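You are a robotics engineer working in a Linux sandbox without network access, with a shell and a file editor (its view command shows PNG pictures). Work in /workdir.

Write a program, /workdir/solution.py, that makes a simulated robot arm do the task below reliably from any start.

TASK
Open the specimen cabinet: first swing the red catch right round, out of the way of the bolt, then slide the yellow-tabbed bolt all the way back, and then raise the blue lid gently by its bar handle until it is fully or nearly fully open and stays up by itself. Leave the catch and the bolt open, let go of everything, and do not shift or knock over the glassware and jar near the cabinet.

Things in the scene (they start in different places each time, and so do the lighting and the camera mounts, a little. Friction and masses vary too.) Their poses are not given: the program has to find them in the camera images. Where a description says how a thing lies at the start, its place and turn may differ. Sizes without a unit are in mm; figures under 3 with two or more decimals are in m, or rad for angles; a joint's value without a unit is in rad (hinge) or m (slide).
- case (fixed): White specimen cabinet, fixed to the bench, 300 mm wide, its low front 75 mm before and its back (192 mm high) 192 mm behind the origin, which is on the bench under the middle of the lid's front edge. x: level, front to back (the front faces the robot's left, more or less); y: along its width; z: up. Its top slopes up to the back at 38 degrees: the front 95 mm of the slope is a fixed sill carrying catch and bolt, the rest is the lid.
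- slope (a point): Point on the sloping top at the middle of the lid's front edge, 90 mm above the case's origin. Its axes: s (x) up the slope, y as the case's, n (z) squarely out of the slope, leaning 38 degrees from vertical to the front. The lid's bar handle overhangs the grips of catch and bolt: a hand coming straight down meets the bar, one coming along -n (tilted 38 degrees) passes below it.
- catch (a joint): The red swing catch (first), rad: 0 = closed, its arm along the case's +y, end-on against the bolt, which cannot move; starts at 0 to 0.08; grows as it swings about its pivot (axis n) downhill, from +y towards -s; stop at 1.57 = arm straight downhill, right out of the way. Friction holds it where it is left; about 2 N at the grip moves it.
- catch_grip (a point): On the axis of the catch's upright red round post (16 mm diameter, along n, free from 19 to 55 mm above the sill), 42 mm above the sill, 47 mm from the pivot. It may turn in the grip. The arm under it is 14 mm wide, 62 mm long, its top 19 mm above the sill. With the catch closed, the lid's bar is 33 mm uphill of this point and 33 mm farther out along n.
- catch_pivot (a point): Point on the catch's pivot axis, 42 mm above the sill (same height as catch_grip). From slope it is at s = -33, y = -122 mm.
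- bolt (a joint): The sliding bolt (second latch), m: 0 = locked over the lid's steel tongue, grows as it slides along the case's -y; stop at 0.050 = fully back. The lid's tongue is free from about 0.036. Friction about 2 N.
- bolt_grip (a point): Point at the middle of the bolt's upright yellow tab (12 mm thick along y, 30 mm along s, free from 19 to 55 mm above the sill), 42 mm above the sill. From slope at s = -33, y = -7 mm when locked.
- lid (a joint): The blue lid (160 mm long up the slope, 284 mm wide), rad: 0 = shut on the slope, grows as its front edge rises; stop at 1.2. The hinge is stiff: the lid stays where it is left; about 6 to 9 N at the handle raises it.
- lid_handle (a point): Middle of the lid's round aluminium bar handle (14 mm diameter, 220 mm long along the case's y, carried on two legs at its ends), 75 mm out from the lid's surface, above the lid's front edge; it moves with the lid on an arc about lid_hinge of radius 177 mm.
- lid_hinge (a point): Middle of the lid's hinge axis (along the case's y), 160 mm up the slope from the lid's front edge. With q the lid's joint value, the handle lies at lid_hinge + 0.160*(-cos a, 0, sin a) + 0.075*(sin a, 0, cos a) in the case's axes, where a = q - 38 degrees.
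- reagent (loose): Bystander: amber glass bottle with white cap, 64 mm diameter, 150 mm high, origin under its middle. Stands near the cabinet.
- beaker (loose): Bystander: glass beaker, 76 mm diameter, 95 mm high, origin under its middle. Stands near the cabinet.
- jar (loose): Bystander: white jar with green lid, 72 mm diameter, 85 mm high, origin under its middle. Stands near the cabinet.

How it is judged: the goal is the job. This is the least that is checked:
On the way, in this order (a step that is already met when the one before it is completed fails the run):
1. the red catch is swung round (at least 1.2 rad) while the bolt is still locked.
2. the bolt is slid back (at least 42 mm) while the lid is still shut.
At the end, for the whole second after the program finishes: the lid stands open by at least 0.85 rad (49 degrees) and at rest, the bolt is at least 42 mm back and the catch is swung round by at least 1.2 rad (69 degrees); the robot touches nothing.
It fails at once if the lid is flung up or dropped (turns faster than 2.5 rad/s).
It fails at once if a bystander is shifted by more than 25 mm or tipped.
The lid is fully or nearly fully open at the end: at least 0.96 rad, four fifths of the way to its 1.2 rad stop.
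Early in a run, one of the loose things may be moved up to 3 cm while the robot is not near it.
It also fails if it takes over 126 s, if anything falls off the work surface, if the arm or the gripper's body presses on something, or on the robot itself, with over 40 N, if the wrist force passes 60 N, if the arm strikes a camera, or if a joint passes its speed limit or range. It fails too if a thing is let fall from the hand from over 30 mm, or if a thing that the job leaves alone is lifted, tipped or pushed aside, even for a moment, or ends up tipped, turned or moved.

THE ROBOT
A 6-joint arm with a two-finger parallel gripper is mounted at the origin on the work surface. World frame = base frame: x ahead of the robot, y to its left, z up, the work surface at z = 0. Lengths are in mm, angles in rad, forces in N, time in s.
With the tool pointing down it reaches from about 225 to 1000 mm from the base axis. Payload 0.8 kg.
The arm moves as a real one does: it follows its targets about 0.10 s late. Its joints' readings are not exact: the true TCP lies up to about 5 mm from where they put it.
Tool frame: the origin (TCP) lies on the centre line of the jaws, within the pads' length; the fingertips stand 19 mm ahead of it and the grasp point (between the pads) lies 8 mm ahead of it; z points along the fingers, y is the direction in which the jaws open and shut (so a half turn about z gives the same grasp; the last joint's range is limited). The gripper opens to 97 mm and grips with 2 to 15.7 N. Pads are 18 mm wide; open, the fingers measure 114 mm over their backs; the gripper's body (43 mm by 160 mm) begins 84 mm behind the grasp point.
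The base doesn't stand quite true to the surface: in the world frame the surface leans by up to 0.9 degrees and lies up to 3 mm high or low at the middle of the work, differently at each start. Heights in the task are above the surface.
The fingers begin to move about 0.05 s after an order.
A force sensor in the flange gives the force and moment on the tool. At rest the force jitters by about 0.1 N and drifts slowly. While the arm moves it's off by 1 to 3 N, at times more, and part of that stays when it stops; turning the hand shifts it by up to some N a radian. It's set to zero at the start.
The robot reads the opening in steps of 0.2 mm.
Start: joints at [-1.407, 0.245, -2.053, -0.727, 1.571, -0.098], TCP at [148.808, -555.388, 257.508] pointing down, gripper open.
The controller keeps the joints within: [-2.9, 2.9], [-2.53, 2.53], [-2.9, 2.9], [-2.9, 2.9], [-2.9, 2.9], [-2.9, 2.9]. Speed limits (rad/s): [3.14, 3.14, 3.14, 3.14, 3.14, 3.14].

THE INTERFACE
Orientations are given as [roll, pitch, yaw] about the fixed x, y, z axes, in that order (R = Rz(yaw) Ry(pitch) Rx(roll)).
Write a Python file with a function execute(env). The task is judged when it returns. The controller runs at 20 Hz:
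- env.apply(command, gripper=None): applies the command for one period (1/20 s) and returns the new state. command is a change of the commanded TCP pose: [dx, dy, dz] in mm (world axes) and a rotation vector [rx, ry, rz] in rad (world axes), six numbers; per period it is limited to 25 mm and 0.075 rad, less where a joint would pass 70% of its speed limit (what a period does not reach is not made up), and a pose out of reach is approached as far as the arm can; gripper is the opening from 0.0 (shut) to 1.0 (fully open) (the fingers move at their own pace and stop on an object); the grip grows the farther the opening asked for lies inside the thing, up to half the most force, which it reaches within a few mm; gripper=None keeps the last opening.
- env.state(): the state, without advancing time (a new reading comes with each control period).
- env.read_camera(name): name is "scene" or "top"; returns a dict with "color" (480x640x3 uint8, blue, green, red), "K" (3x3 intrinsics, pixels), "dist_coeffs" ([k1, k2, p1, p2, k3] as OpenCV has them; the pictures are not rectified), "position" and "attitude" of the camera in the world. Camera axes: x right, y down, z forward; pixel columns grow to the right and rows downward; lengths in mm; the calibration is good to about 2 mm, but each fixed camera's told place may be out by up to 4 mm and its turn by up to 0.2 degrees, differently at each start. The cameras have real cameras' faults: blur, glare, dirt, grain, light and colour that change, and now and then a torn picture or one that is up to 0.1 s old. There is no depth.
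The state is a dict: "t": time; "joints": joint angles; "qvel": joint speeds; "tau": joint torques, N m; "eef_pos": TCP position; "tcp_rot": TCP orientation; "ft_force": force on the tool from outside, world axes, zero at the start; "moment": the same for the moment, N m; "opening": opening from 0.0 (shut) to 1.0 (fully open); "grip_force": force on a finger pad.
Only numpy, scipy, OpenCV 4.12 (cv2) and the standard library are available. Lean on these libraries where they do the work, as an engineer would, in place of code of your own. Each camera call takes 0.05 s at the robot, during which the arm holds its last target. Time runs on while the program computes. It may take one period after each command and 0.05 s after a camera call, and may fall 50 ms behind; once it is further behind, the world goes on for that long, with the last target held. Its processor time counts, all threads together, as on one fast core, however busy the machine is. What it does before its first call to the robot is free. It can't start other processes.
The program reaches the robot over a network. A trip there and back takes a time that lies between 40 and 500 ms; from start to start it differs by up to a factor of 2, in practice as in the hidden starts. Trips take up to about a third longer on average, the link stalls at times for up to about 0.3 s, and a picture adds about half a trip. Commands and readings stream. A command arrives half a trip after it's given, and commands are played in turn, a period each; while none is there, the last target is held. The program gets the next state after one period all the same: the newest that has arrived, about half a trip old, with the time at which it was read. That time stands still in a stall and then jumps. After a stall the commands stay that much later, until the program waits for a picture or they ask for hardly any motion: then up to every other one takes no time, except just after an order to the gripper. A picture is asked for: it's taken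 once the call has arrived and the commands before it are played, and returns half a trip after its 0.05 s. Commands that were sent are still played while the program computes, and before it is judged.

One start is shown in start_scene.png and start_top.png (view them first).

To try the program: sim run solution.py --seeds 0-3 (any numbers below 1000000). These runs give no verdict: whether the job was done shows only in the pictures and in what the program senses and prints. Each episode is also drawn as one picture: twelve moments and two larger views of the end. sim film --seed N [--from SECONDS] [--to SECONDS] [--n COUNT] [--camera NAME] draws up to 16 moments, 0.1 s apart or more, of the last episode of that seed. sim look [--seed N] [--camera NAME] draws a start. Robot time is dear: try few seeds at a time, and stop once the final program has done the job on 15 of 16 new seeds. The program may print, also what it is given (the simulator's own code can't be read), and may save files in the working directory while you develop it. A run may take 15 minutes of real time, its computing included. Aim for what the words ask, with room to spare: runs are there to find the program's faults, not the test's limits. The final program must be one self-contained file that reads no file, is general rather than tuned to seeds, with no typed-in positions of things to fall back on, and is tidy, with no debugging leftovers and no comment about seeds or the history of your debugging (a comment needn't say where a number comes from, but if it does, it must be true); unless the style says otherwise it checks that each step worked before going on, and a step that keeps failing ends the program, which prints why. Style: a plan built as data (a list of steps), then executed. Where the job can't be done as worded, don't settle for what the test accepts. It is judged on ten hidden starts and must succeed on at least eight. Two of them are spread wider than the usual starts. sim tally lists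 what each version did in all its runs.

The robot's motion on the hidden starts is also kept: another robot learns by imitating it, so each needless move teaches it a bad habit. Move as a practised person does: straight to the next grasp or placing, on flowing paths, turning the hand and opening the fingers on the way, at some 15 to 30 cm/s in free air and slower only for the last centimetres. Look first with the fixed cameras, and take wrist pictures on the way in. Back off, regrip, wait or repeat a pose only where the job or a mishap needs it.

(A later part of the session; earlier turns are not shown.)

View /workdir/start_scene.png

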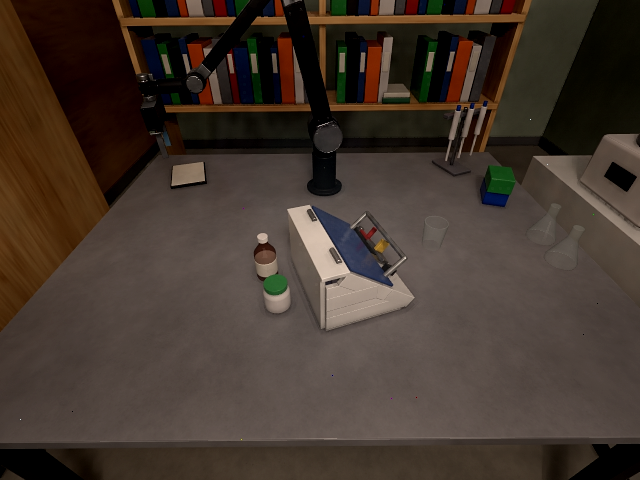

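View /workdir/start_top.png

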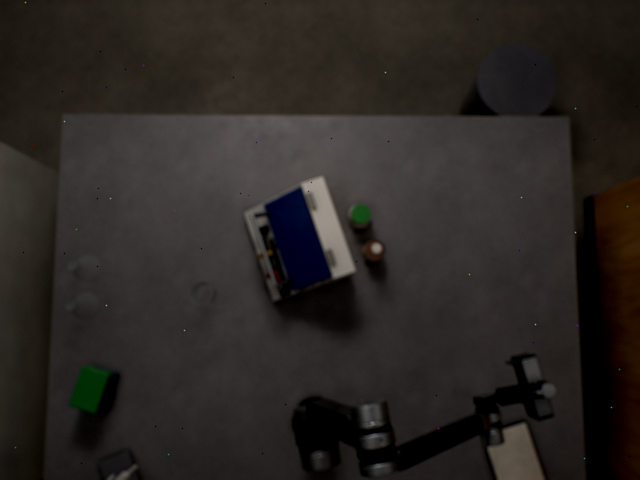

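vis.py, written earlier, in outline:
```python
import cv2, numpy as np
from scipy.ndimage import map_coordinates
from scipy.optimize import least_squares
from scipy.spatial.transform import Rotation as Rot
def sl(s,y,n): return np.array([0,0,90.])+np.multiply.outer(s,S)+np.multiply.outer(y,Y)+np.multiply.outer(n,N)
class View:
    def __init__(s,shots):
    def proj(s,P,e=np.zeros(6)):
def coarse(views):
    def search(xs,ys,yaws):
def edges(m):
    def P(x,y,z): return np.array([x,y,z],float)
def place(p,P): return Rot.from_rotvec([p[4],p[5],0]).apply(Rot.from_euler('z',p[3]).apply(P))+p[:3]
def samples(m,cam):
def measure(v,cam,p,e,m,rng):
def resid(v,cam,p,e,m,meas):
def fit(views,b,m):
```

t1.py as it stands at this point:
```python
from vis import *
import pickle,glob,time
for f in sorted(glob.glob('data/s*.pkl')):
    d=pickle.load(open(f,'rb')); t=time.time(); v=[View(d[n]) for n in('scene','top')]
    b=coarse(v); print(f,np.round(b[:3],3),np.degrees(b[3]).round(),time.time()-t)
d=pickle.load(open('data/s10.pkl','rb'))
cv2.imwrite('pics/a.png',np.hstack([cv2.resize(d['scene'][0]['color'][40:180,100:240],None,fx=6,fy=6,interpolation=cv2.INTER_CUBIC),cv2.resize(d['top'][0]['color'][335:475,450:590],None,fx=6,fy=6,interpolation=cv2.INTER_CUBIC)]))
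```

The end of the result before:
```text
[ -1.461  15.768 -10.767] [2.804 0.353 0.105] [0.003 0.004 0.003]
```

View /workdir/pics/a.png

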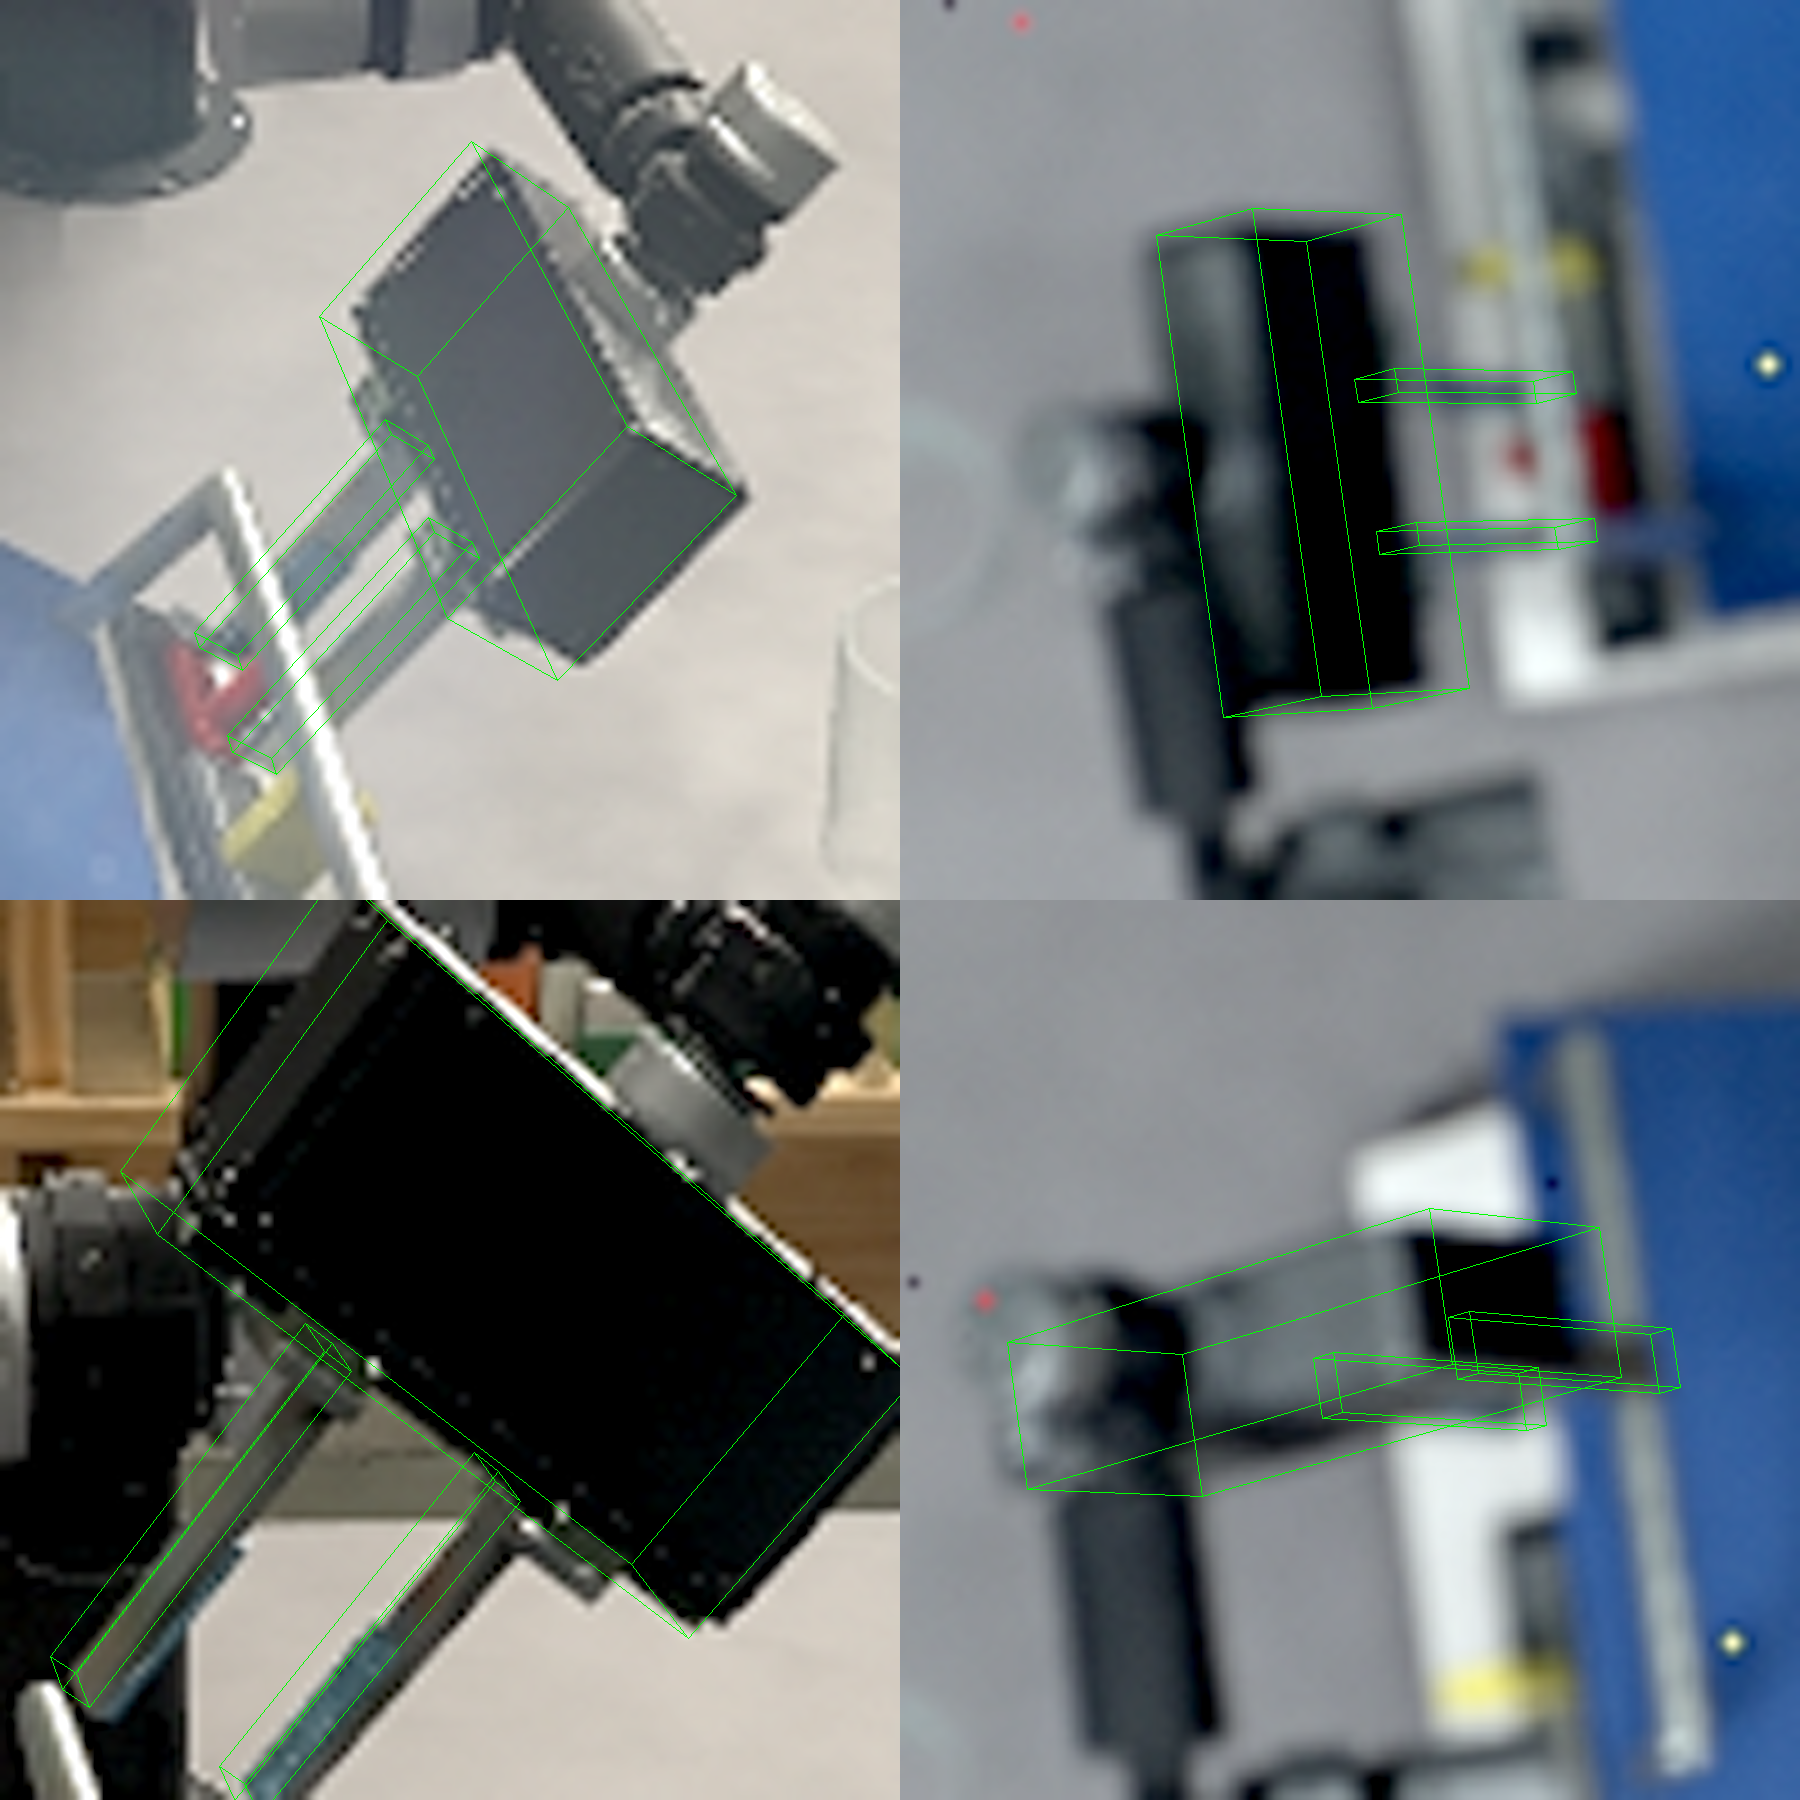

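```bash
cd /workdir; cat > kin.py <<'E'
import pickle,numpy as np
from scipy.spatial.transform import Rotation as Rot
from scipy.optimize import least_squares
np.set_printoptions(suppress=True,linewidth=220,precision=2)
L=pickle.load(open('log_e1.pkl','rb'))['log'][::4]
Q=np.array([l[4]['joints'] for l in L]); P=np.array([l[4]['eef_pos'] for l in L]); R=Rot.from_euler('xyz',[l[4]['tcp_rot'] for l in L])
def fk(z,Q,axes):
    Rr=Rot.identity(len(Q)); p=np.zeros((len(Q),3)); pts=[]
    for i in range(6):
        Rr=Rr*Rot.from_rotvec(Q[:,i:i+1]*axes[i]); p=p+Rr.apply(z[3*i:3*i+3]); pts.append(p)
    return p+[0,0,z[18]],Rr*Rot.from_rotvec(z[19:22])
import itertools
E3=np.eye(3); best=[]
for s in itertools.product((1,-1),repeat=3):
  for a5 in np.r_[E3[[0,2]],-E3[[0,2]]]:
    for a6 in np.r_[E3,-E3]:
        ax=np.array([E3[2],s[0]*E3[1],s[1]*E3[1],s[2]*E3[1],a5,a6]); r=fk(np.zeros(22),Q,ax)[1].inv()*R
        best.append(((r*r[0].inv()).magnitude().max(),ax,r[0].as_rotvec()))
best.sort(key=lambda b:b[0]); e,ax,r0=best[0]; print(e,ax)
s=least_squares(lambda z:np.r_[(fk(np.r_[z,r0],Q,ax)[0]-P).ravel(),z*1e-4],np.zeros(19)); print(s.x,np.abs(s.fun).max())
pickle.dump((np.r_[s.x,r0],ax),open('kin.pkl','wb'))
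E
python3 kin.py; python3 - <<'E'
import pickle,glob,cv2,numpy as np
for f in sorted(glob.glob('/workdir/data/s*.pkl')):
    d=pickle.load(open(f,'rb'))
    for n in('scene','top'):
        a,b=[cv2.GaussianBlur(x['color'].mean(2),(0,0),2) for x in d[n][:2]]
        r=np.abs(a/a.mean()-b/b.mean()).mean(1); print(f[-7:],n,round(a.mean()),round(b.mean()),r.max().round(3),np.median(r).round(3),end=' | ')
    print()
E
```

```text
1.014503308166385e-15 [[ 0.  0.  1.]
 [ 0.  1.  0.]
 [-0. -1. -0.]
 [ 0.  1.  0.]
 [ 0.  0.  1.]
 [-0. -1. -0.]]
[  0.    14.12 122.75   0.    14.12 490.55  -0.    14.12 408.93  -0.    14.12  73.78   0.   -96.05  73.77  -0.   -96.06   0.   122.75] 0.04905499930633154
s00.pkl scene 125 125 0.22 0.101 | s00.pkl top 95 95 0.001 0.001 | 
s01.pkl scene 94 89 0.031 0.013 | s01.pkl top 92 84 0.026 0.013 | 
s02.pkl scene 118 119 0.061 0.031 | s02.pkl top 56 57 0.129 0.064 | 
s03.pkl scene 120 121 0.035 0.017 | s03.pkl top 87 84 0.015 0.008 | 
s04.pkl scene 93 93 0.15 0.064 | s04.pkl top 68 68 0.024 0.012 | 
s05.pkl scene 96 97 0.077 0.027 | s05.pkl top 105 105 0.001 0.001 | 
s06.pkl scene 119 117 0.019 0.006 | s06.pkl top 63 65 0.176 0.083 | 
s07.pkl scene 55 55 0.035 0.016 | s07.pkl top 87 84 0.013 0.006 | 
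s08.pkl scene 153 153 0.001 0.0 | s08.pkl top 42 41 0.345 0.187 | 
s09.pkl scene 124 123 0.008 0.003 | s09.pkl top 155 168 0.057 0.031 | 
s10.pkl scene 96 96 0.005 0.002 | s10.pkl top 103 103 0.011 0.002 | 
s11.pkl scene 79 75 0.016 0.009 | s11.pkl top 186 176 0.392 0.233 |
```

```bash
cd /workdir; python3 - <<'E'
import pickle,glob,cv2,numpy as np
rows=[]
for f,n in(('00','scene'),('08','top'),('11','top')):
    d=pickle.load(open(f'data/s{f}.pkl','rb')); a,b=[x['color'] for x in d[n][:2]]
    rows.append(np.hstack([a,b,(128+3*(a.astype(int)-b)).clip(0,255).astype(np.uint8)]))
cv2.imwrite('pics/a.png',np.vstack(rows))
E
cat > kin2.py <<'E'
exec(open('kin.py').read().split('import itertools')[0])
from vis import sl,S,Y,N
z,ax=pickle.load(open('kin.pkl','rb'))
for X in(500,740):
 for Yy in(-220,220):
  for yaw in(-125,-55):
    Rc=Rot.from_euler('z',yaw,degrees=True); RY=Rc*Rot.from_matrix(np.c_[S,-Y,-N]); RS=Rot.from_rotvec(Rc.apply(N)*np.pi/2)*RY; q=Q[25].copy(); o=[]
    for P_,R_ in((sl(-33,-75,48),RY),(sl(-88,-122,48),RY),(sl(-33,-7,48),RY),(sl(160,0,240),RS)):
        p=Rc.apply(P_)+[X,Yy,0]
        def f(q):
            a,b=fk(z,q[None],ax); return np.r_[a[0]-p,200*(b*R_.inv()).as_rotvec()[0]]
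        s=least_squares(f,q); q=s.x; o.append(str(q)+('!' if s.cost>1 else ''))
    print(X,Yy,yaw,*o)
E
python3 kin2.py
```

View /workdir/pics/a.png

```text
500 -220 -125 [-0.17  0.49 -2.23 -0.83  0.98  2.11] [-0.05  0.54 -2.27 -0.84  1.02  2.24] [-0.22  0.56 -2.09 -0.79  0.97  2.06] [-0.28  0.14 -1.84 -0.16  0.95  0.42]
500 -220 -55 [-0.5   0.88 -2.62 -2.54  1.29  0.37] [-0.58  1.17 -2.72 -2.95  1.34  0.31] [-0.34  0.82 -2.53 -2.35  1.21  0.51] [-0.38  0.03 -2.32 -1.36  1.22 -1.09]
500 220 -125 [ 0.56  0.6  -1.81 -0.21  1.33  2.82] [ 0.65  0.7  -1.73 -0.22  1.38  2.89] [ 0.47  0.64 -1.74 -0.21  1.28  2.75] [ 0.44  0.31 -1.51  0.35  1.26  1.15]
500 220 -55 [ 0.63  0.54 -2.45 -1.4   0.91  1.6 ] [ 0.74  0.61 -2.54 -1.47  0.91  1.73] [ 0.63  0.58 -2.28 -1.28  0.91  1.6 ] [ 0.57  0.07 -2.04 -0.58  0.91 -0.05]
740 -220 -125 [-0.12  0.78 -1.56 -0.41  1.    2.17] [-0.04  0.8  -1.6  -0.44  1.03  2.26] [-0.16  0.87 -1.37 -0.34  0.98  2.13] [-0.2   0.61 -1.14  0.12  0.97  0.51]
740 -220 -55 [-0.3   0.83 -2.06 -1.87  1.18  0.55] [-0.32  0.89 -2.21 -2.08  1.2   0.53] [-0.22  0.85 -1.94 -1.74  1.14  0.63] [-0.24  0.43 -1.76 -1.15  1.15 -0.97]
740 220 -125 [ 0.42  0.93 -1.14  0.09  1.25  2.7 ] [ 0.49  1.01 -1.06  0.1   1.29  2.76] [ 0.35  1.   -1.    0.14  1.21  2.64] [ 0.32  0.8  -0.73  0.61  1.2   1.04]
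740 220 -55 [ 0.42  0.75 -1.94 -1.27  0.92  1.33] [ 0.47  0.76 -2.07 -1.37  0.91  1.4 ] [ 0.44  0.82 -1.75 -1.13  0.92  1.35] [ 0.39  0.47 -1.55 -0.62  0.93 -0.27]
```

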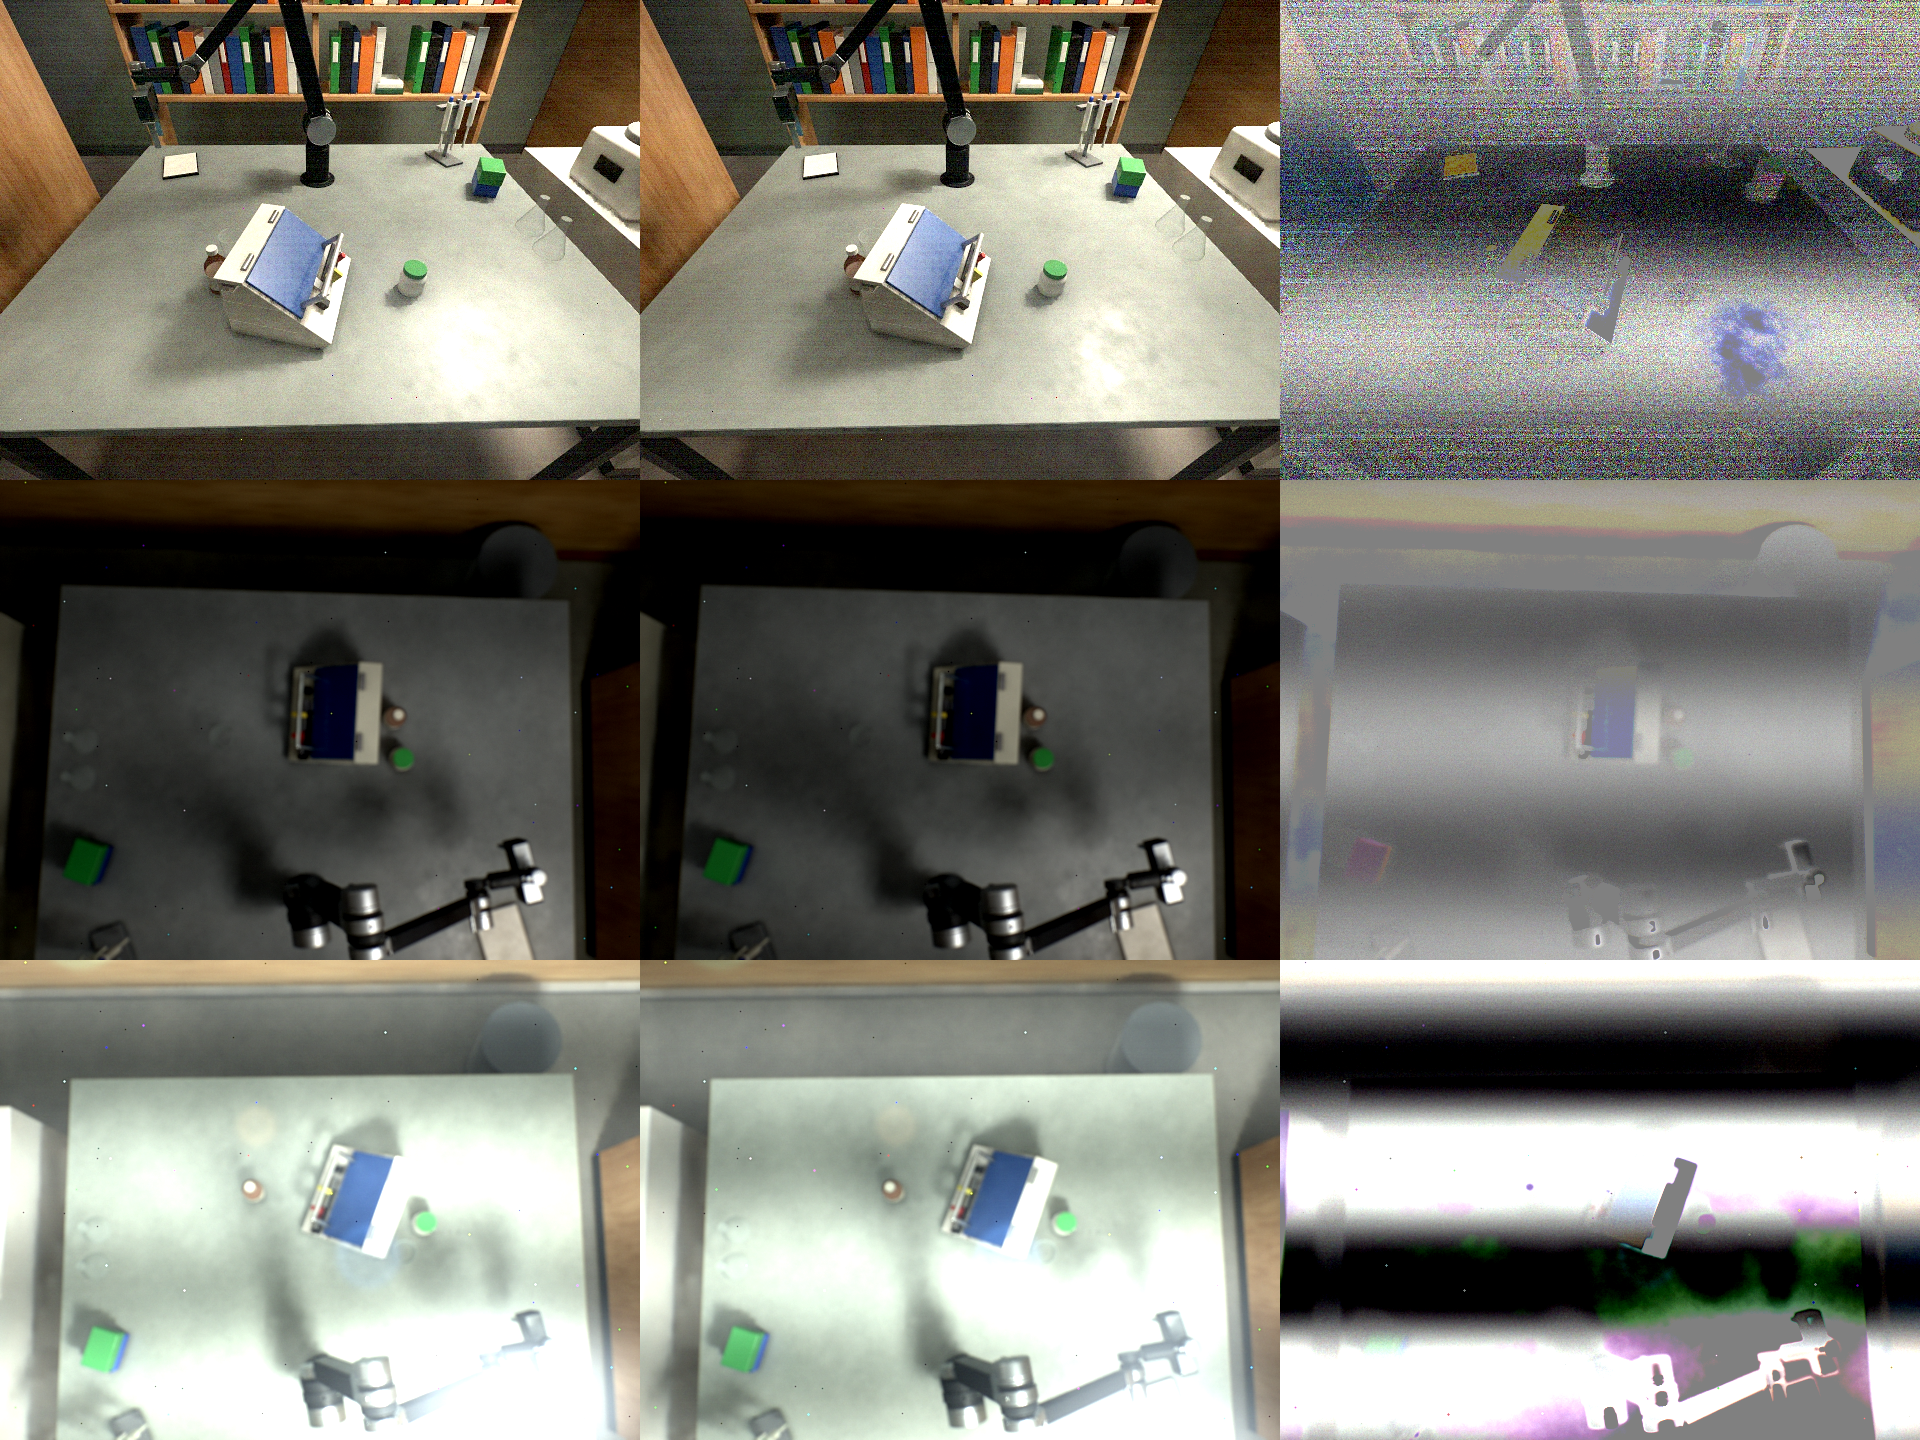

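```bash
cd /workdir; cat > solution.py <<'E'
"""Open the specimen cabinet: swing the catch, slide the bolt, raise the lid.

The cabinet is located by fitting its edges in both fixed cameras. Just short of the first
grasp the hand's outline is found in the same cameras, which cancels their calibration
errors and the arm's; each grip then refines that correction by touch.
Lengths are in mm, angles in rad, forces in N.
"""
from dataclasses import dataclass
from typing import Callable

import cv2
import numpy as np
from scipy.ndimage import convolve1d, gaussian_filter1d
from scipy.optimize import least_squares
from scipy.spatial.transform import Rotation as Rot


class Mishap(Exception):
    """A step did not work."""


# ---------------------------------------------------------------- the cabinet, in its own axes

X, Y, Z = np.eye(3)
TILT = np.radians(38)
S = np.cos(TILT) * X + np.sin(TILT) * Z      # up the slope
N = np.cos(TILT) * Z - np.sin(TILT) * X      # out of the slope


def slope(s, y, n):
    """The point with these slope coordinates."""
    return 90 * Z + s * S + y * Y + n * N


def on_lid(q, s, y, n):
    """Where the shut lid's point (s, y, n) lies when the lid is open by q."""
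    back = 160 - s
    return slope(160 - back * np.cos(q) + n * np.sin(q), y, back * np.sin(q) + n * np.cos(q))


def catch_path(q):
    # The post rolls uphill along the pad that pushes it, by its radius per rad, until it
    # slips. So the hand starts a little uphill of it and runs ahead by the same amount.
    lead = 3.5 - 8 * min(q, 1.2)
    return slope(-33 - 47 * np.sin(q) + lead, -122 + 47 * np.cos(q), 40)


def bolt_path(q):
    return slope(-33, -7 - q, 40)


def lid_path(q):
    # The bar rolls towards the fingertips as the lid rises, so it is taken deep.
    return on_lid(q, 0, 0, 75) + (7 * q - 13) * N


@dataclass(frozen=True)
class Part:
    """Something to move by its grip; start, goal and enough are values of its joint."""
    name: str
    path: Callable      # joint value -> grasp point
    width: float        # of the grip, between the pads
    clear: float        # distance along N that takes the fingers clear of the grip
    turn: float         # of the hand about N: 0 has the jaws along the cabinet's width
    lean: float         # of the hand towards upright, reached at the goal
    start: float
    goal: float         # a little past the stop: the arm and the jaws give
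    enough: float
    speed: float


CATCH = Part("catch", catch_path, width=16, clear=40, turn=0, lean=np.radians(15),
             start=0.04, goal=1.59, enough=1.4, speed=60)
BOLT = Part("bolt", bolt_path, width=12, clear=42, turn=0, lean=0,
            start=0, goal=53, enough=46, speed=60)
LID = Part("lid", lid_path, width=14, clear=50, turn=np.pi / 2, lean=0,
           start=0, goal=1.2, enough=1.05, speed=100)

# Edges to fit: both ends, the outward direction, the sign of the change in brightness going
# outward (0: either) and the cameras that have a clear view of it.
CAMERAS = ("scene", "top")
ROOF = 189.7
CASE_EDGES = [
    (slope(158.2, -130, 2.5), slope(158.2, 130, 2.5), S, 1, CAMERAS),          # lid
    (slope(25, -142, 6), slope(150, -142, 6), -Y, 1, CAMERAS),
    (slope(10, 142, 0), slope(150, 142, 0), Y, 1, CAMERAS),
    (slope(0.5, -90, 6), slope(0.5, -10, 6), -S, 1, ("top",)),
    ((191.6, -140, ROOF), (191.6, 140, ROOF), X, -1, CAMERAS),                 # roof
    ((138, -150, ROOF), (185, -150, ROOF), -Y, -1, CAMERAS),
    ((138, 150, ROOF), (185, 150, ROOF), Y, -1, CAMERAS),
    (slope(-95, 20, 0), slope(-95, 140, 0), -S, 0, CAMERAS),                   # sill
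    (slope(-95, -130, 0), slope(-95, 10, 0), -S, 0, ("top",)),
    (slope(-88, 150, 0), slope(-10, 150, 0), Y, 0, CAMERAS),
    (slope(-88, -150, 0), slope(-55, -150, 0), -Y, 0, ("top",)),
]

# The gripper's black body, as a box in tool axes.
BODY_CENTRE = np.array([0, 0, -116.0])
BODY_HALF = np.array([21.5, 80, 35.0])


# ---------------------------------------------------------------- vision

CAMERA_SIGMA = np.r_[[2.3] * 3, [0.0018] * 3]     # error of a camera's told place and turn


class View:
    """One picture and the camera that took it."""

    def __init__(self, shot):
        self.K = np.asarray(shot["K"], float)
        self.position = np.asarray(shot["position"], float)
        self.rotation = Rot.from_euler("xyz", shot["attitude"]).as_matrix()
        self.image = cv2.undistort(shot["color"], self.K, np.asarray(shot["dist_coeffs"], float))
        # Blur leaves an edge in place only in linear light. Blue is left out to darken the lid.
        linear = ((np.arange(256) / 255) ** 2.2).astype(np.float32)
        self.light = cv2.LUT(self.image, linear) @ np.float32([0, 0.5, 0.5])

    def project(self, points, error=np.zeros(6)):
        rotation = self.rotation @ cv2.Rodrigues(error[3:])[0]
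        local = (points - self.position - error[:3]) @ rotation
        return local[..., :2] / local[..., 2:] * np.diag(self.K)[:2] + self.K[:2, 2]

    def blueness(self):
        b, g, r = cv2.split(cv2.GaussianBlur(self.image.astype(np.float32), (0, 0), 1.5))
        return np.clip((b - (g + r) / 2) / (b + g + r + 30), 0, 0.15) / 0.15


def sample(image, pixels):
    """The image's values at an array of pixels of any shape."""
    flat = pixels.reshape(len(pixels), -1, 2).astype(np.float32)
    values = cv2.remap(image, flat, None, cv2.INTER_LINEAR, borderMode=cv2.BORDER_REPLICATE)
    return values.reshape(pixels.shape[:-1])


class Outline:
    """Points along a model's edges, and where one view shows those edges."""

    STEP = 0.25     # pixels between samples across an edge

    def __init__(self, view, edges):
        self.view = view
        rows = []
        for a, b, outward, sign in edges:
            along = np.subtract(b, a)
            length = np.linalg.norm(along)
            rows += [np.r_[point, along / length, outward, sign]
                     for point in np.linspace(a, b, int(length / 8) + 1)]
        self.points, self.along, self.outward, self.sign = np.split(np.array(rows), [3, 6, 9], 1)

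    def scan(self, to_pixels, reach):
        """Measure the edge contrast across each point, out to reach pixels either way."""
        self.pixels = to_pixels(self.points)
        tangent = to_pixels(self.points + self.along) - self.pixels
        tangent /= np.linalg.norm(tangent, axis=1, keepdims=True)
        normal = tangent[:, ::-1] * [-1, 1]
        outward = to_pixels(self.points + self.outward) - self.pixels
        self.normal = normal * np.sign(np.sum(normal * outward, 1, keepdims=True))
        steps = np.arange(-reach - 1, reach + 1.01, self.STEP)
        grid = (self.pixels[:, None, None]
                + steps[:, None, None] * self.normal[:, None, None]
                + np.arange(-2, 3)[:, None] * tangent[:, None, None])
        profile = sample(self.view.light, grid).mean(2)
        rise = gaussian_filter1d(profile, 2.5, axis=1, order=1, mode="nearest") / self.STEP
        rise /= profile.mean(1, keepdims=True) + 0.002
        self.steps = steps[3:-3]
        self.contrast = np.where(self.sign == 0, np.abs(rise), self.sign * rise)[:, 3:-3]

    def match(self, to_pixels, reach):
        """Pair each point with the strongest edge near it."""
        self.scan(to_pixels, reach)
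        rows, peak = np.arange(len(self.points)), self.contrast[:, 1:-1].argmax(1) + 1
        a, b, c = (self.contrast[rows, peak + k] for k in (-1, 0, 1))
        self.seen = (b >= np.maximum(a, c)) & (b > 0.015)
        shift = self.steps[peak] + self.STEP * (a - c) / np.minimum(2 * (a - 2 * b + c), -1e-9)
        self.found = self.pixels + (shift * self.seen)[:, None] * self.normal

    def misfit(self, to_pixels):
        """Distances from the matched edges in pixels, with outliers weighted down."""
        gap = np.sum((to_pixels(self.points) - self.found) * self.normal, 1) * self.seen
        return gap / (1 + (gap / 0.5) ** 2) ** 0.25

    def support(self, to_pixels):
        """The share of points that lie on an edge."""
        return np.mean(self.seen & (np.abs(self.misfit(to_pixels)) < 0.7))


def fit(outlines, projectors, x, mean, sigma, reaches):
    """Refine x until the outlines lie on their edges; projectors(x) maps each one to pixels.

    Returns x and each outline's support.
    """
    def residuals(x):
        return np.concatenate([o.misfit(p) for o, p in zip(outlines, projectors(x))]
                              + [(x - mean) / sigma])

    for reach in reaches:
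        for outline, to_pixels in zip(outlines, projectors(x)):
            outline.match(to_pixels, reach)
        x = least_squares(residuals, x, x_scale="jac", max_nfev=6).x
    return x, [o.support(p) for o, p in zip(outlines, projectors(x))]


def lid_template(q):
    """Points on and around the lid, with weights that reward blue on it and none around it."""
    rows, columns = (15, 80, 145), (-125, -45, 45, 125)
    inside = [on_lid(q, s, y, 6) for s in rows for y in columns]
    around = ([on_lid(q, s, y, 6) for s in (-20, 180) for y in columns]
              + [on_lid(q, s, y, 6) for s in rows for y in (-160, 160)])
    weights = [1 / len(inside)] * len(inside) + [-1 / len(around)] * len(around)
    return np.array(inside + around), np.array(weights)


def search_lid(views):
    """The cabinet's rough x, y and yaw, from a search of the bench for the shut blue lid."""
    points, weights = lid_template(0)
    blues = [view.blueness() for view in views]

    def best(xs, ys, yaws):
        origins = np.stack(np.meshgrid(xs, ys, [0]), -1).reshape(-1, 1, 3)
        scores = np.array([
            sum(sample(blue, view.project(origins + Rot.from_euler("z", yaw).apply(points)))
                for view, blue in zip(views, blues)) @ weights for yaw in yaws])
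        i, j = np.unravel_index(scores.argmax(), scores.shape)
        return origins[j, 0, 0], origins[j, 0, 1], yaws[i]

    x, y, yaw = best(np.arange(250, 1000, 20), np.arange(-450, 451, 20),
                     np.radians(np.arange(-150, -29, 10)))
    near = np.arange(-24, 25, 4)
    return best(x + near, y + near, yaw + np.radians(np.arange(-10, 11, 2)))


class Cabinet:
    """The cabinet's pose in the world, and the camera errors that were fitted with it."""

    def __init__(self, views):
        def rotation(x):
            return Rot.from_rotvec([x[4], x[5], 0]) * Rot.from_euler("z", x[3])

        def projectors(x):
            matrix = rotation(x).as_matrix()
            return [lambda p, view=view, error=error: view.project(p @ matrix.T + x[:3], error)
                    for view, error in zip(views, x[6:].reshape(2, 6))]

        outlines = [Outline(view, [edge[:4] for edge in CASE_EDGES if name in edge[4]])
                    for name, view in zip(CAMERAS, views)]
        px, py, yaw = search_lid(views)
        guess = np.r_[px, py, 0, yaw, np.zeros(14)]      # place, yaw, lean, camera errors
        sigma = np.r_[100, 100, 2.5, 1, 0.007, 0.007, CAMERA_SIGMA, CAMERA_SIGMA]
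        x, self.support = fit(outlines, projectors, guess, guess, sigma, (6, 3, 2))
        if self.support[0] < 0.5 or self.support[1] < 0.2:
            raise Mishap("the cabinet's edges were not found in the pictures")
        self.origin, self.yaw, self.rotation = x[:3], x[3], rotation(x)
        self.camera_errors = x[6:].reshape(2, 6)

    def to_world(self, points):
        return self.origin + self.rotation.apply(points)

    def lid_angle(self, view):
        """The lid's angle, roughly, in a view from the scene camera."""
        angles, blue = np.arange(0, 1.31, 0.02), view.blueness()
        scores = [sample(blue, view.project(self.to_world(points), self.camera_errors[0])) @ weights
                  for points, weights in map(lid_template, angles)]
        return angles[np.argmax(gaussian_filter1d(scores, 2))]


def body_edges(eye):
    """The silhouette of the gripper's body seen from the point eye, both in tool axes."""
    def faces_eye(axis, side):
        return side * (eye - BODY_CENTRE)[axis] > BODY_HALF[axis]

    edges, axes = [], np.diag(BODY_HALF)
    for along, i, j in ((0, 1, 2), (1, 2, 0), (2, 0, 1)):
        for u, v in ((1, 1), (1, -1), (-1, 1), (-1, -1)):
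            if faces_eye(i, u) != faces_eye(j, v):
                outward = u * axes[i] + v * axes[j]
                middle, half = BODY_CENTRE + outward, 0.85 * axes[along]
                edges.append((middle - half, middle + half, outward / 50, 1))
    return edges


def hand_error(views, camera_errors, position, rotation):
    """How far the cameras see the hand from the pose that the arm reports."""
    matrix = rotation.as_matrix()

    def projectors(shift):
        return [lambda p, view=view, error=error:
                view.project(p @ matrix.T + position + shift, error)
                for view, error in zip(views, camera_errors)]

    outlines = [Outline(view, body_edges((view.position - position) @ matrix)) for view in views]
    shifts = np.mgrid[-12:13:2, -12:13:2, -12:13:2].reshape(3, -1).T
    score = -np.sum(shifts ** 2, 1) / 1000
    for outline, to_pixels in zip(outlines, projectors(0)):
        outline.scan(to_pixels, 8)
        flow = to_pixels(BODY_CENTRE + shifts @ matrix) - to_pixels(BODY_CENTRE)
        index = np.rint((flow @ outline.normal.T - outline.steps[0]) / outline.STEP).astype(int)
        contrast = outline.contrast[np.arange(index.shape[1]), index.clip(0, len(outline.steps) - 1)]
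        score = score + contrast.mean(1) / max(outline.contrast.max(1).mean(), 1e-6)
    shift, support = fit(outlines, projectors, shifts[score.argmax()].astype(float), 0, 4.0, (2, 1.5))
    hand_error.support = support
    if support[0] < 0.3:
        raise Mishap("the hand's outline was not found in the pictures")
    return shift


# ---------------------------------------------------------------- motion

PERIOD = 0.05
STROKE = 97.0           # the gripper's full opening
OPEN = 44.0             # opening for going in and out
GRASP_AHEAD = 8.0       # grasp point ahead of the TCP
TURN_RATE = 1.35        # rad/s
FORCE_LIMIT = 42.0
FAST, BRISK, SLOW = 270.0, 180.0, 80.0      # mm/s


def grasp_pose(state):
    rotation = Rot.from_euler("xyz", state["tcp_rot"])
    return state["eef_pos"] + rotation.apply(GRASP_AHEAD * Z), rotation


class Arm:
    """Streams smooth paths of the grasp point to the controller and keeps its readings."""

    def __init__(self, env):
        self.env = env
        self.opening = STROKE
        self.readings = []
        self.sync()

    def sync(self):
        """Take the reported pose as the commanded one; the arm must be at rest and free."""
        self.readings.append(self.env.state())
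        self.point, self.rotation = grasp_pose(self.readings[-1])

    def send(self, point, rotation):
        ahead = GRASP_AHEAD * Z
        shift = point - rotation.apply(ahead) - self.point + self.rotation.apply(ahead)
        turn = (rotation * self.rotation.inv()).as_rotvec()
        self.readings.append(self.env.apply(np.r_[shift, turn], self.opening / STROKE))
        self.point, self.rotation = point, rotation

    def hold(self, seconds):
        for _ in range(round(seconds / PERIOD)):
            self.send(self.point, self.rotation)

    def hold_until(self, done, complaint):
        for _ in range(round(3 / PERIOD)):
            if done():
                return
            self.hold(PERIOD)
        raise Mishap(complaint)

    def follow(self, waypoints, guarded=True):
        """Pass (point, rotation, speed) waypoints in one motion, rounding the corners."""
        first = self.rotation
        knots = np.array([np.r_[self.point, 0, 0, 0]]
                         + [np.r_[p, (r * first.inv()).as_rotvec()] for p, r, _ in waypoints])
        legs = np.diff(knots, axis=0)
        durations = np.maximum(np.linalg.norm(legs[:, :3], axis=1) / [w[2] for w in waypoints],
                               np.linalg.norm(legs[:, 3:], axis=1) / TURN_RATE)
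        times = np.r_[0, np.cumsum(durations + 1e-6)]
        window = np.hanning(11)[1:-1]
        half = len(window) // 2
        clock = PERIOD * np.arange(1 - half, np.ceil(times[-1] / PERIOD) + half + 1)
        path = np.column_stack([np.interp(clock, times, column) for column in knots.T])
        for pose in convolve1d(path, window / window.sum(), axis=0, mode="nearest"):
            self.send(pose[:3], Rot.from_rotvec(pose[3:]) * first)
            if guarded and np.linalg.norm(self.readings[-1]["ft_force"]) > FORCE_LIMIT:
                raise Mishap("the hand met too much resistance")


# ---------------------------------------------------------------- the steps

class Job:
    """The state of the work, and a method for each kind of step in the plan."""

    def __init__(self, env):
        self.env = env
        self.arm = Arm(env)
        self.cabinet = None
        self.correction = np.zeros(3)       # added to every target
        self.value = {part: part.start for part in (CATCH, BOLT, LID)}
        self.at = None                      # the part whose grip is between the fingers
        self.gripped_at = {}                # part -> index of the reading that showed it held

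    def views(self):
        return [View(self.env.read_camera(name)) for name in CAMERAS]

    def point(self, local):
        return self.cabinet.to_world(local) + self.correction

    def hand(self, turn=0.0, lean=0.0):
        """The hand's orientation: along -N, leant towards upright and turned about N."""
        # The jaws are taken the other way round where the last joint would near its limit.
        x, y, _ = self.cabinet.origin
        side = -1 if np.arctan2(y, x) - self.cabinet.yaw > 2.35 else 1
        return (self.cabinet.rotation * Rot.from_rotvec(lean * Y) * Rot.from_rotvec(turn * N)
                * Rot.from_matrix(np.column_stack([side * S, -side * Y, -N])))

    def pose(self, part, q, out=0.0):
        return self.point(part.path(q) + out * N), self.hand(part.turn, part.lean * q / part.goal)

    def way_out(self, then=None):
        """The waypoint, if one is needed, that takes the open fingers clear of their grip."""
        if self.at is None:
            return []
        part, self.at = self.at, None
        out, rotation = part.clear * N, self.arm.rotation
        if then is LID and part is BOLT:      # rise past the bar, already turning towards it
            out, rotation = 66 * N - 9 * S, self.hand(0.25 * LID.turn)
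        return [(self.arm.point + self.cabinet.rotation.apply(out), rotation, BRISK)]

    def locate(self, _):
        self.cabinet = Cabinet(self.views())
        self.arm.sync()

    def cross(self, part):
        """Cross above the cabinet and the bystanders, and stop just short of the grip."""
        self.arm.opening = OPEN
        q = self.value[part]
        self.arm.follow([(self.point([0, -110, 250]), self.hand(part.turn, 0.15), FAST),
                         (*self.pose(part, q, 95), FAST),
                         (*self.pose(part, q, part.clear), BRISK)])

    def align(self, _):
        self.arm.hold(0.25)
        views = self.views()
        self.arm.sync()
        self.correction = -hand_error(views, self.cabinet.camera_errors,
                                      self.arm.readings[-1]["eef_pos"], self.arm.rotation)

    def reach(self, part):
        q = self.value[part]
        path = self.way_out(part)
        above = self.pose(part, q, part.clear)
        if path or np.linalg.norm(above[0] - self.arm.point) > 15:
            path.append((*above, BRISK))
        else:
            path.append((*self.pose(part, q, 0.7 * part.clear), SLOW))
        self.at = part
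        self.arm.follow(path + [(*self.pose(part, q), SLOW)])

    def grip(self, part):
        """Close on the grip, and centre the coming path on where the fingers found it."""
        arm = self.arm

        def closed():
            before, now = arm.readings[-3], arm.readings[-1]
            return (now["t"] > before["t"] and abs(now["opening"] - before["opening"]) * STROKE < 0.5
                    and (before["grip_force"] > 3 or now["opening"] * STROKE < 2))

        arm.opening = 0.0
        arm.hold_until(closed, "the fingers did not close")
        now = arm.readings[-1]
        excess = now["opening"] * STROKE - part.width
        if not -1.5 < excess < 14:
            raise Mishap(f"the fingers missed the {part.name}")
        free = next(r for r in reversed(arm.readings) if r["opening"] * STROKE > OPEN - 5)
        jaws = arm.rotation.apply(Y)
        side = np.sign((now["ft_force"] - free["ft_force"]) @ jaws)
        off_centre = (grasp_pose(now)[0] - arm.point) @ jaws + side * max(excess, 0) / 2
        self.correction = self.correction + off_centre * jaws
        self.gripped_at[part] = len(arm.readings) - 1, self.correction

    def drive(self, part):
        values = np.linspace(self.value[part], part.goal, 25)[1:]
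        self.arm.follow([(*self.pose(part, q), part.speed) for q in values])

    def release(self, _):
        self.arm.opening = OPEN
        self.arm.hold(0.15)

    def withdraw(self, _):
        self.arm.follow(self.way_out(), guarded=False)

    def update(self, part):
        """Work out the part's joint value from where the hand was when it last held it."""
        first, correction = self.gripped_at.pop(part)
        readings = self.arm.readings
        self.arm.hold_until(lambda: readings[-1]["opening"] * STROKE > OPEN - 5,
                            "the fingers did not open")
        held = [r for r in readings[first:]
                if r["grip_force"] > 3 and -2 < r["opening"] * STROKE - part.width < 4]
        if held:
            values = np.linspace(0, part.goal, 200)
            path = self.cabinet.to_world([part.path(q) for q in values]) + correction
            self.value[part] = values[np.linalg.norm(path - grasp_pose(held[-1])[0], axis=1).argmin()]

    def check(self, part):
        self.update(part)
        if self.value[part] < part.enough:
            raise Mishap(f"the {part.name} got only as far as {self.value[part]:.2f}")

    def inspect(self, part):
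        """See that the lid stays up by itself."""
        self.seen = self.cabinet.lid_angle(View(self.env.read_camera("scene")))
        if self.seen < self.value[part] - 0.2:
            self.value[part] = self.seen
            raise Mishap(f"the lid stands at only {self.seen:.2f}")

    def recover(self, part):
        """Let go and back off, ready to take the part again."""
        if self.at is not None:
            self.release(part)
            self.withdraw(part)
        if part in self.gripped_at:
            self.update(part)


# A latch is checked on arrival at the next grip, before that is touched: by then its readings
# have come back over the network, and the arm need not stand waiting for them.
# Each row: the step, its part, and the step of that part to go back to if it fails.
PLAN = [
    (Job.locate, None, Job.locate),
    (Job.cross, CATCH, Job.align),
    (Job.align, CATCH, Job.align),
    (Job.reach, CATCH, Job.align),
    (Job.grip, CATCH, Job.align),
    (Job.drive, CATCH, Job.reach),
    (Job.release, CATCH, Job.reach),
    (Job.reach, BOLT, Job.reach),
    (Job.check, CATCH, Job.reach),
    (Job.grip, BOLT, Job.reach),
    (Job.drive, BOLT, Job.reach),
    (Job.release, BOLT, Job.reach),
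    (Job.reach, LID, Job.reach),
    (Job.check, BOLT, Job.reach),
    (Job.grip, LID, Job.reach),
    (Job.drive, LID, Job.reach),
    (Job.release, LID, Job.reach),
    (Job.withdraw, LID, Job.reach),
    (Job.check, LID, Job.reach),
    (Job.inspect, LID, Job.reach),
]
ATTEMPTS = 3


def execute(env):
    job = Job(env)
    rows = [row[:2] for row in PLAN]
    failures = [0] * len(PLAN)
    index = 0
    while index < len(PLAN):
        step, part, fallback = PLAN[index]
        try:
            step(job, part)
            index += 1
        except Mishap as mishap:
            failures[index] += 1
            print(f"Step '{step.__name__}' failed: {mishap}.")
            job.recover(part)
            if failures[index] == ATTEMPTS:
                print(f"Giving up after {ATTEMPTS} attempts.")
                return
            index = rows.index((fallback, part))
    print(f"Open: catch {job.value[CATCH]:.2f} rad, bolt {job.value[BOLT]:.0f} mm, "
          f"lid {job.value[LID]:.2f} rad.")
E
cat > t5.py <<'E'
from solution import *
import pickle,glob,time
np.set_printoptions(suppress=True,linewidth=220,precision=2)
for f in sorted(glob.glob('data/s*.pkl')):
    d=pickle.load(open(f,'rb'))
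    for k in(0,1):
        t=time.process_time(); c=Cabinet([View(d[n][k]) for n in CAMERAS]); print(f,c.origin,np.degrees(c.yaw).round(2),np.array(c.support),round(time.process_time()-t,2))
d=pickle.load(open('log_e1.pkl','rb')); c=Cabinet([View(d['shots'][n][0]) for n in CAMERAS]); st=d['log'][112][4]
t=time.process_time(); e=hand_error([View(d['pics'][0][n]) for n in CAMERAS],c.camera_errors,st['eef_pos'],grasp_pose(st)[1]); print(c.rotation.inv().apply(e)@np.c_[S,Y,N],hand_error.support,time.process_time()-t)
print(c.lid_angle(View(d['pics'][1]['scene'])),c.lid_angle(View(d['pics'][0]['scene'])))
E
OMP_NUM_THREADS=1 python3 t5.py
```

```text
data/s00.pkl [666.61 -14.23   3.07] -104.08 [0.98 0.99] 0.11
data/s00.pkl [666.36 -14.23   3.14] -104.08 [0.98 0.99] 0.11
data/s01.pkl [629.68  -6.24  -2.74] -82.76 [0.96 0.99] 0.12
data/s01.pkl [629.31  -6.27  -2.96] -82.77 [0.96 0.99] 0.11
data/s02.pkl [696.11  21.05  -0.37] -103.28 [1.   0.95] 0.11
data/s02.pkl [696.14  21.01  -0.26] -103.26 [1.   0.95] 0.1
data/s03.pkl [605.33 -65.56  -1.72] -82.41 [1.   0.98] 0.11
data/s03.pkl [605.31 -65.49  -1.72] -82.42 [1.   0.98] 0.11
data/s04.pkl [ 683.28 -111.89    2.2 ] -114.4 [0.99 0.82] 0.11
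data/s04.pkl [ 683.19 -111.94    2.08] -114.41 [0.99 0.83] 0.11
data/s05.pkl [565.68 -19.54  -0.99] -97.39 [1.   0.99] 0.11
data/s05.pkl [565.89 -19.54  -0.98] -97.4 [1.   0.99] 0.11
data/s06.pkl [ 627.54 -138.46    1.21] -97.22 [0.96 0.81] 0.11
data/s06.pkl [ 627.59 -138.58    0.71] -97.21 [0.96 0.8 ] 0.11
data/s07.pkl [613.88 138.27   2.54] -89.45 [0.93 0.91] 0.11
data/s07.pkl [613.98 138.3    2.5 ] -89.46 [0.93 0.91] 0.11
data/s08.pkl [580.25  -5.43  -1.06] -91.9 [0.85 0.82] 0.1
data/s08.pkl [580.45  -5.6   -0.97] -91.85 [0.85 0.8 ] 0.1
data/s09.pkl [ 573.06 -148.5     1.18] -96.08 [0.99 0.82] 0.1
data/s09.pkl [ 573.24 -148.19    1.25] -96.09 [1.   0.67] 0.11
data/s10.pkl [595.86 -34.59  -0.55] -104.86 [0.99 0.99] 0.1
data/s10.pkl [595.89 -34.57  -0.39] -104.86 [0.98 0.99] 0.11
data/s11.pkl [580.53 -58.19  -0.32] -110.88 [1.   0.59] 0.11
data/s11.pkl [580.22 -58.27   0.38] -111.0 [1.   0.66] 0.1
[-6.33 -0.35  1.25] [np.float64(0.9193548387096774), np.float64(0.8064516129032258)] 0.029651209999999928
1.08 0.0
```

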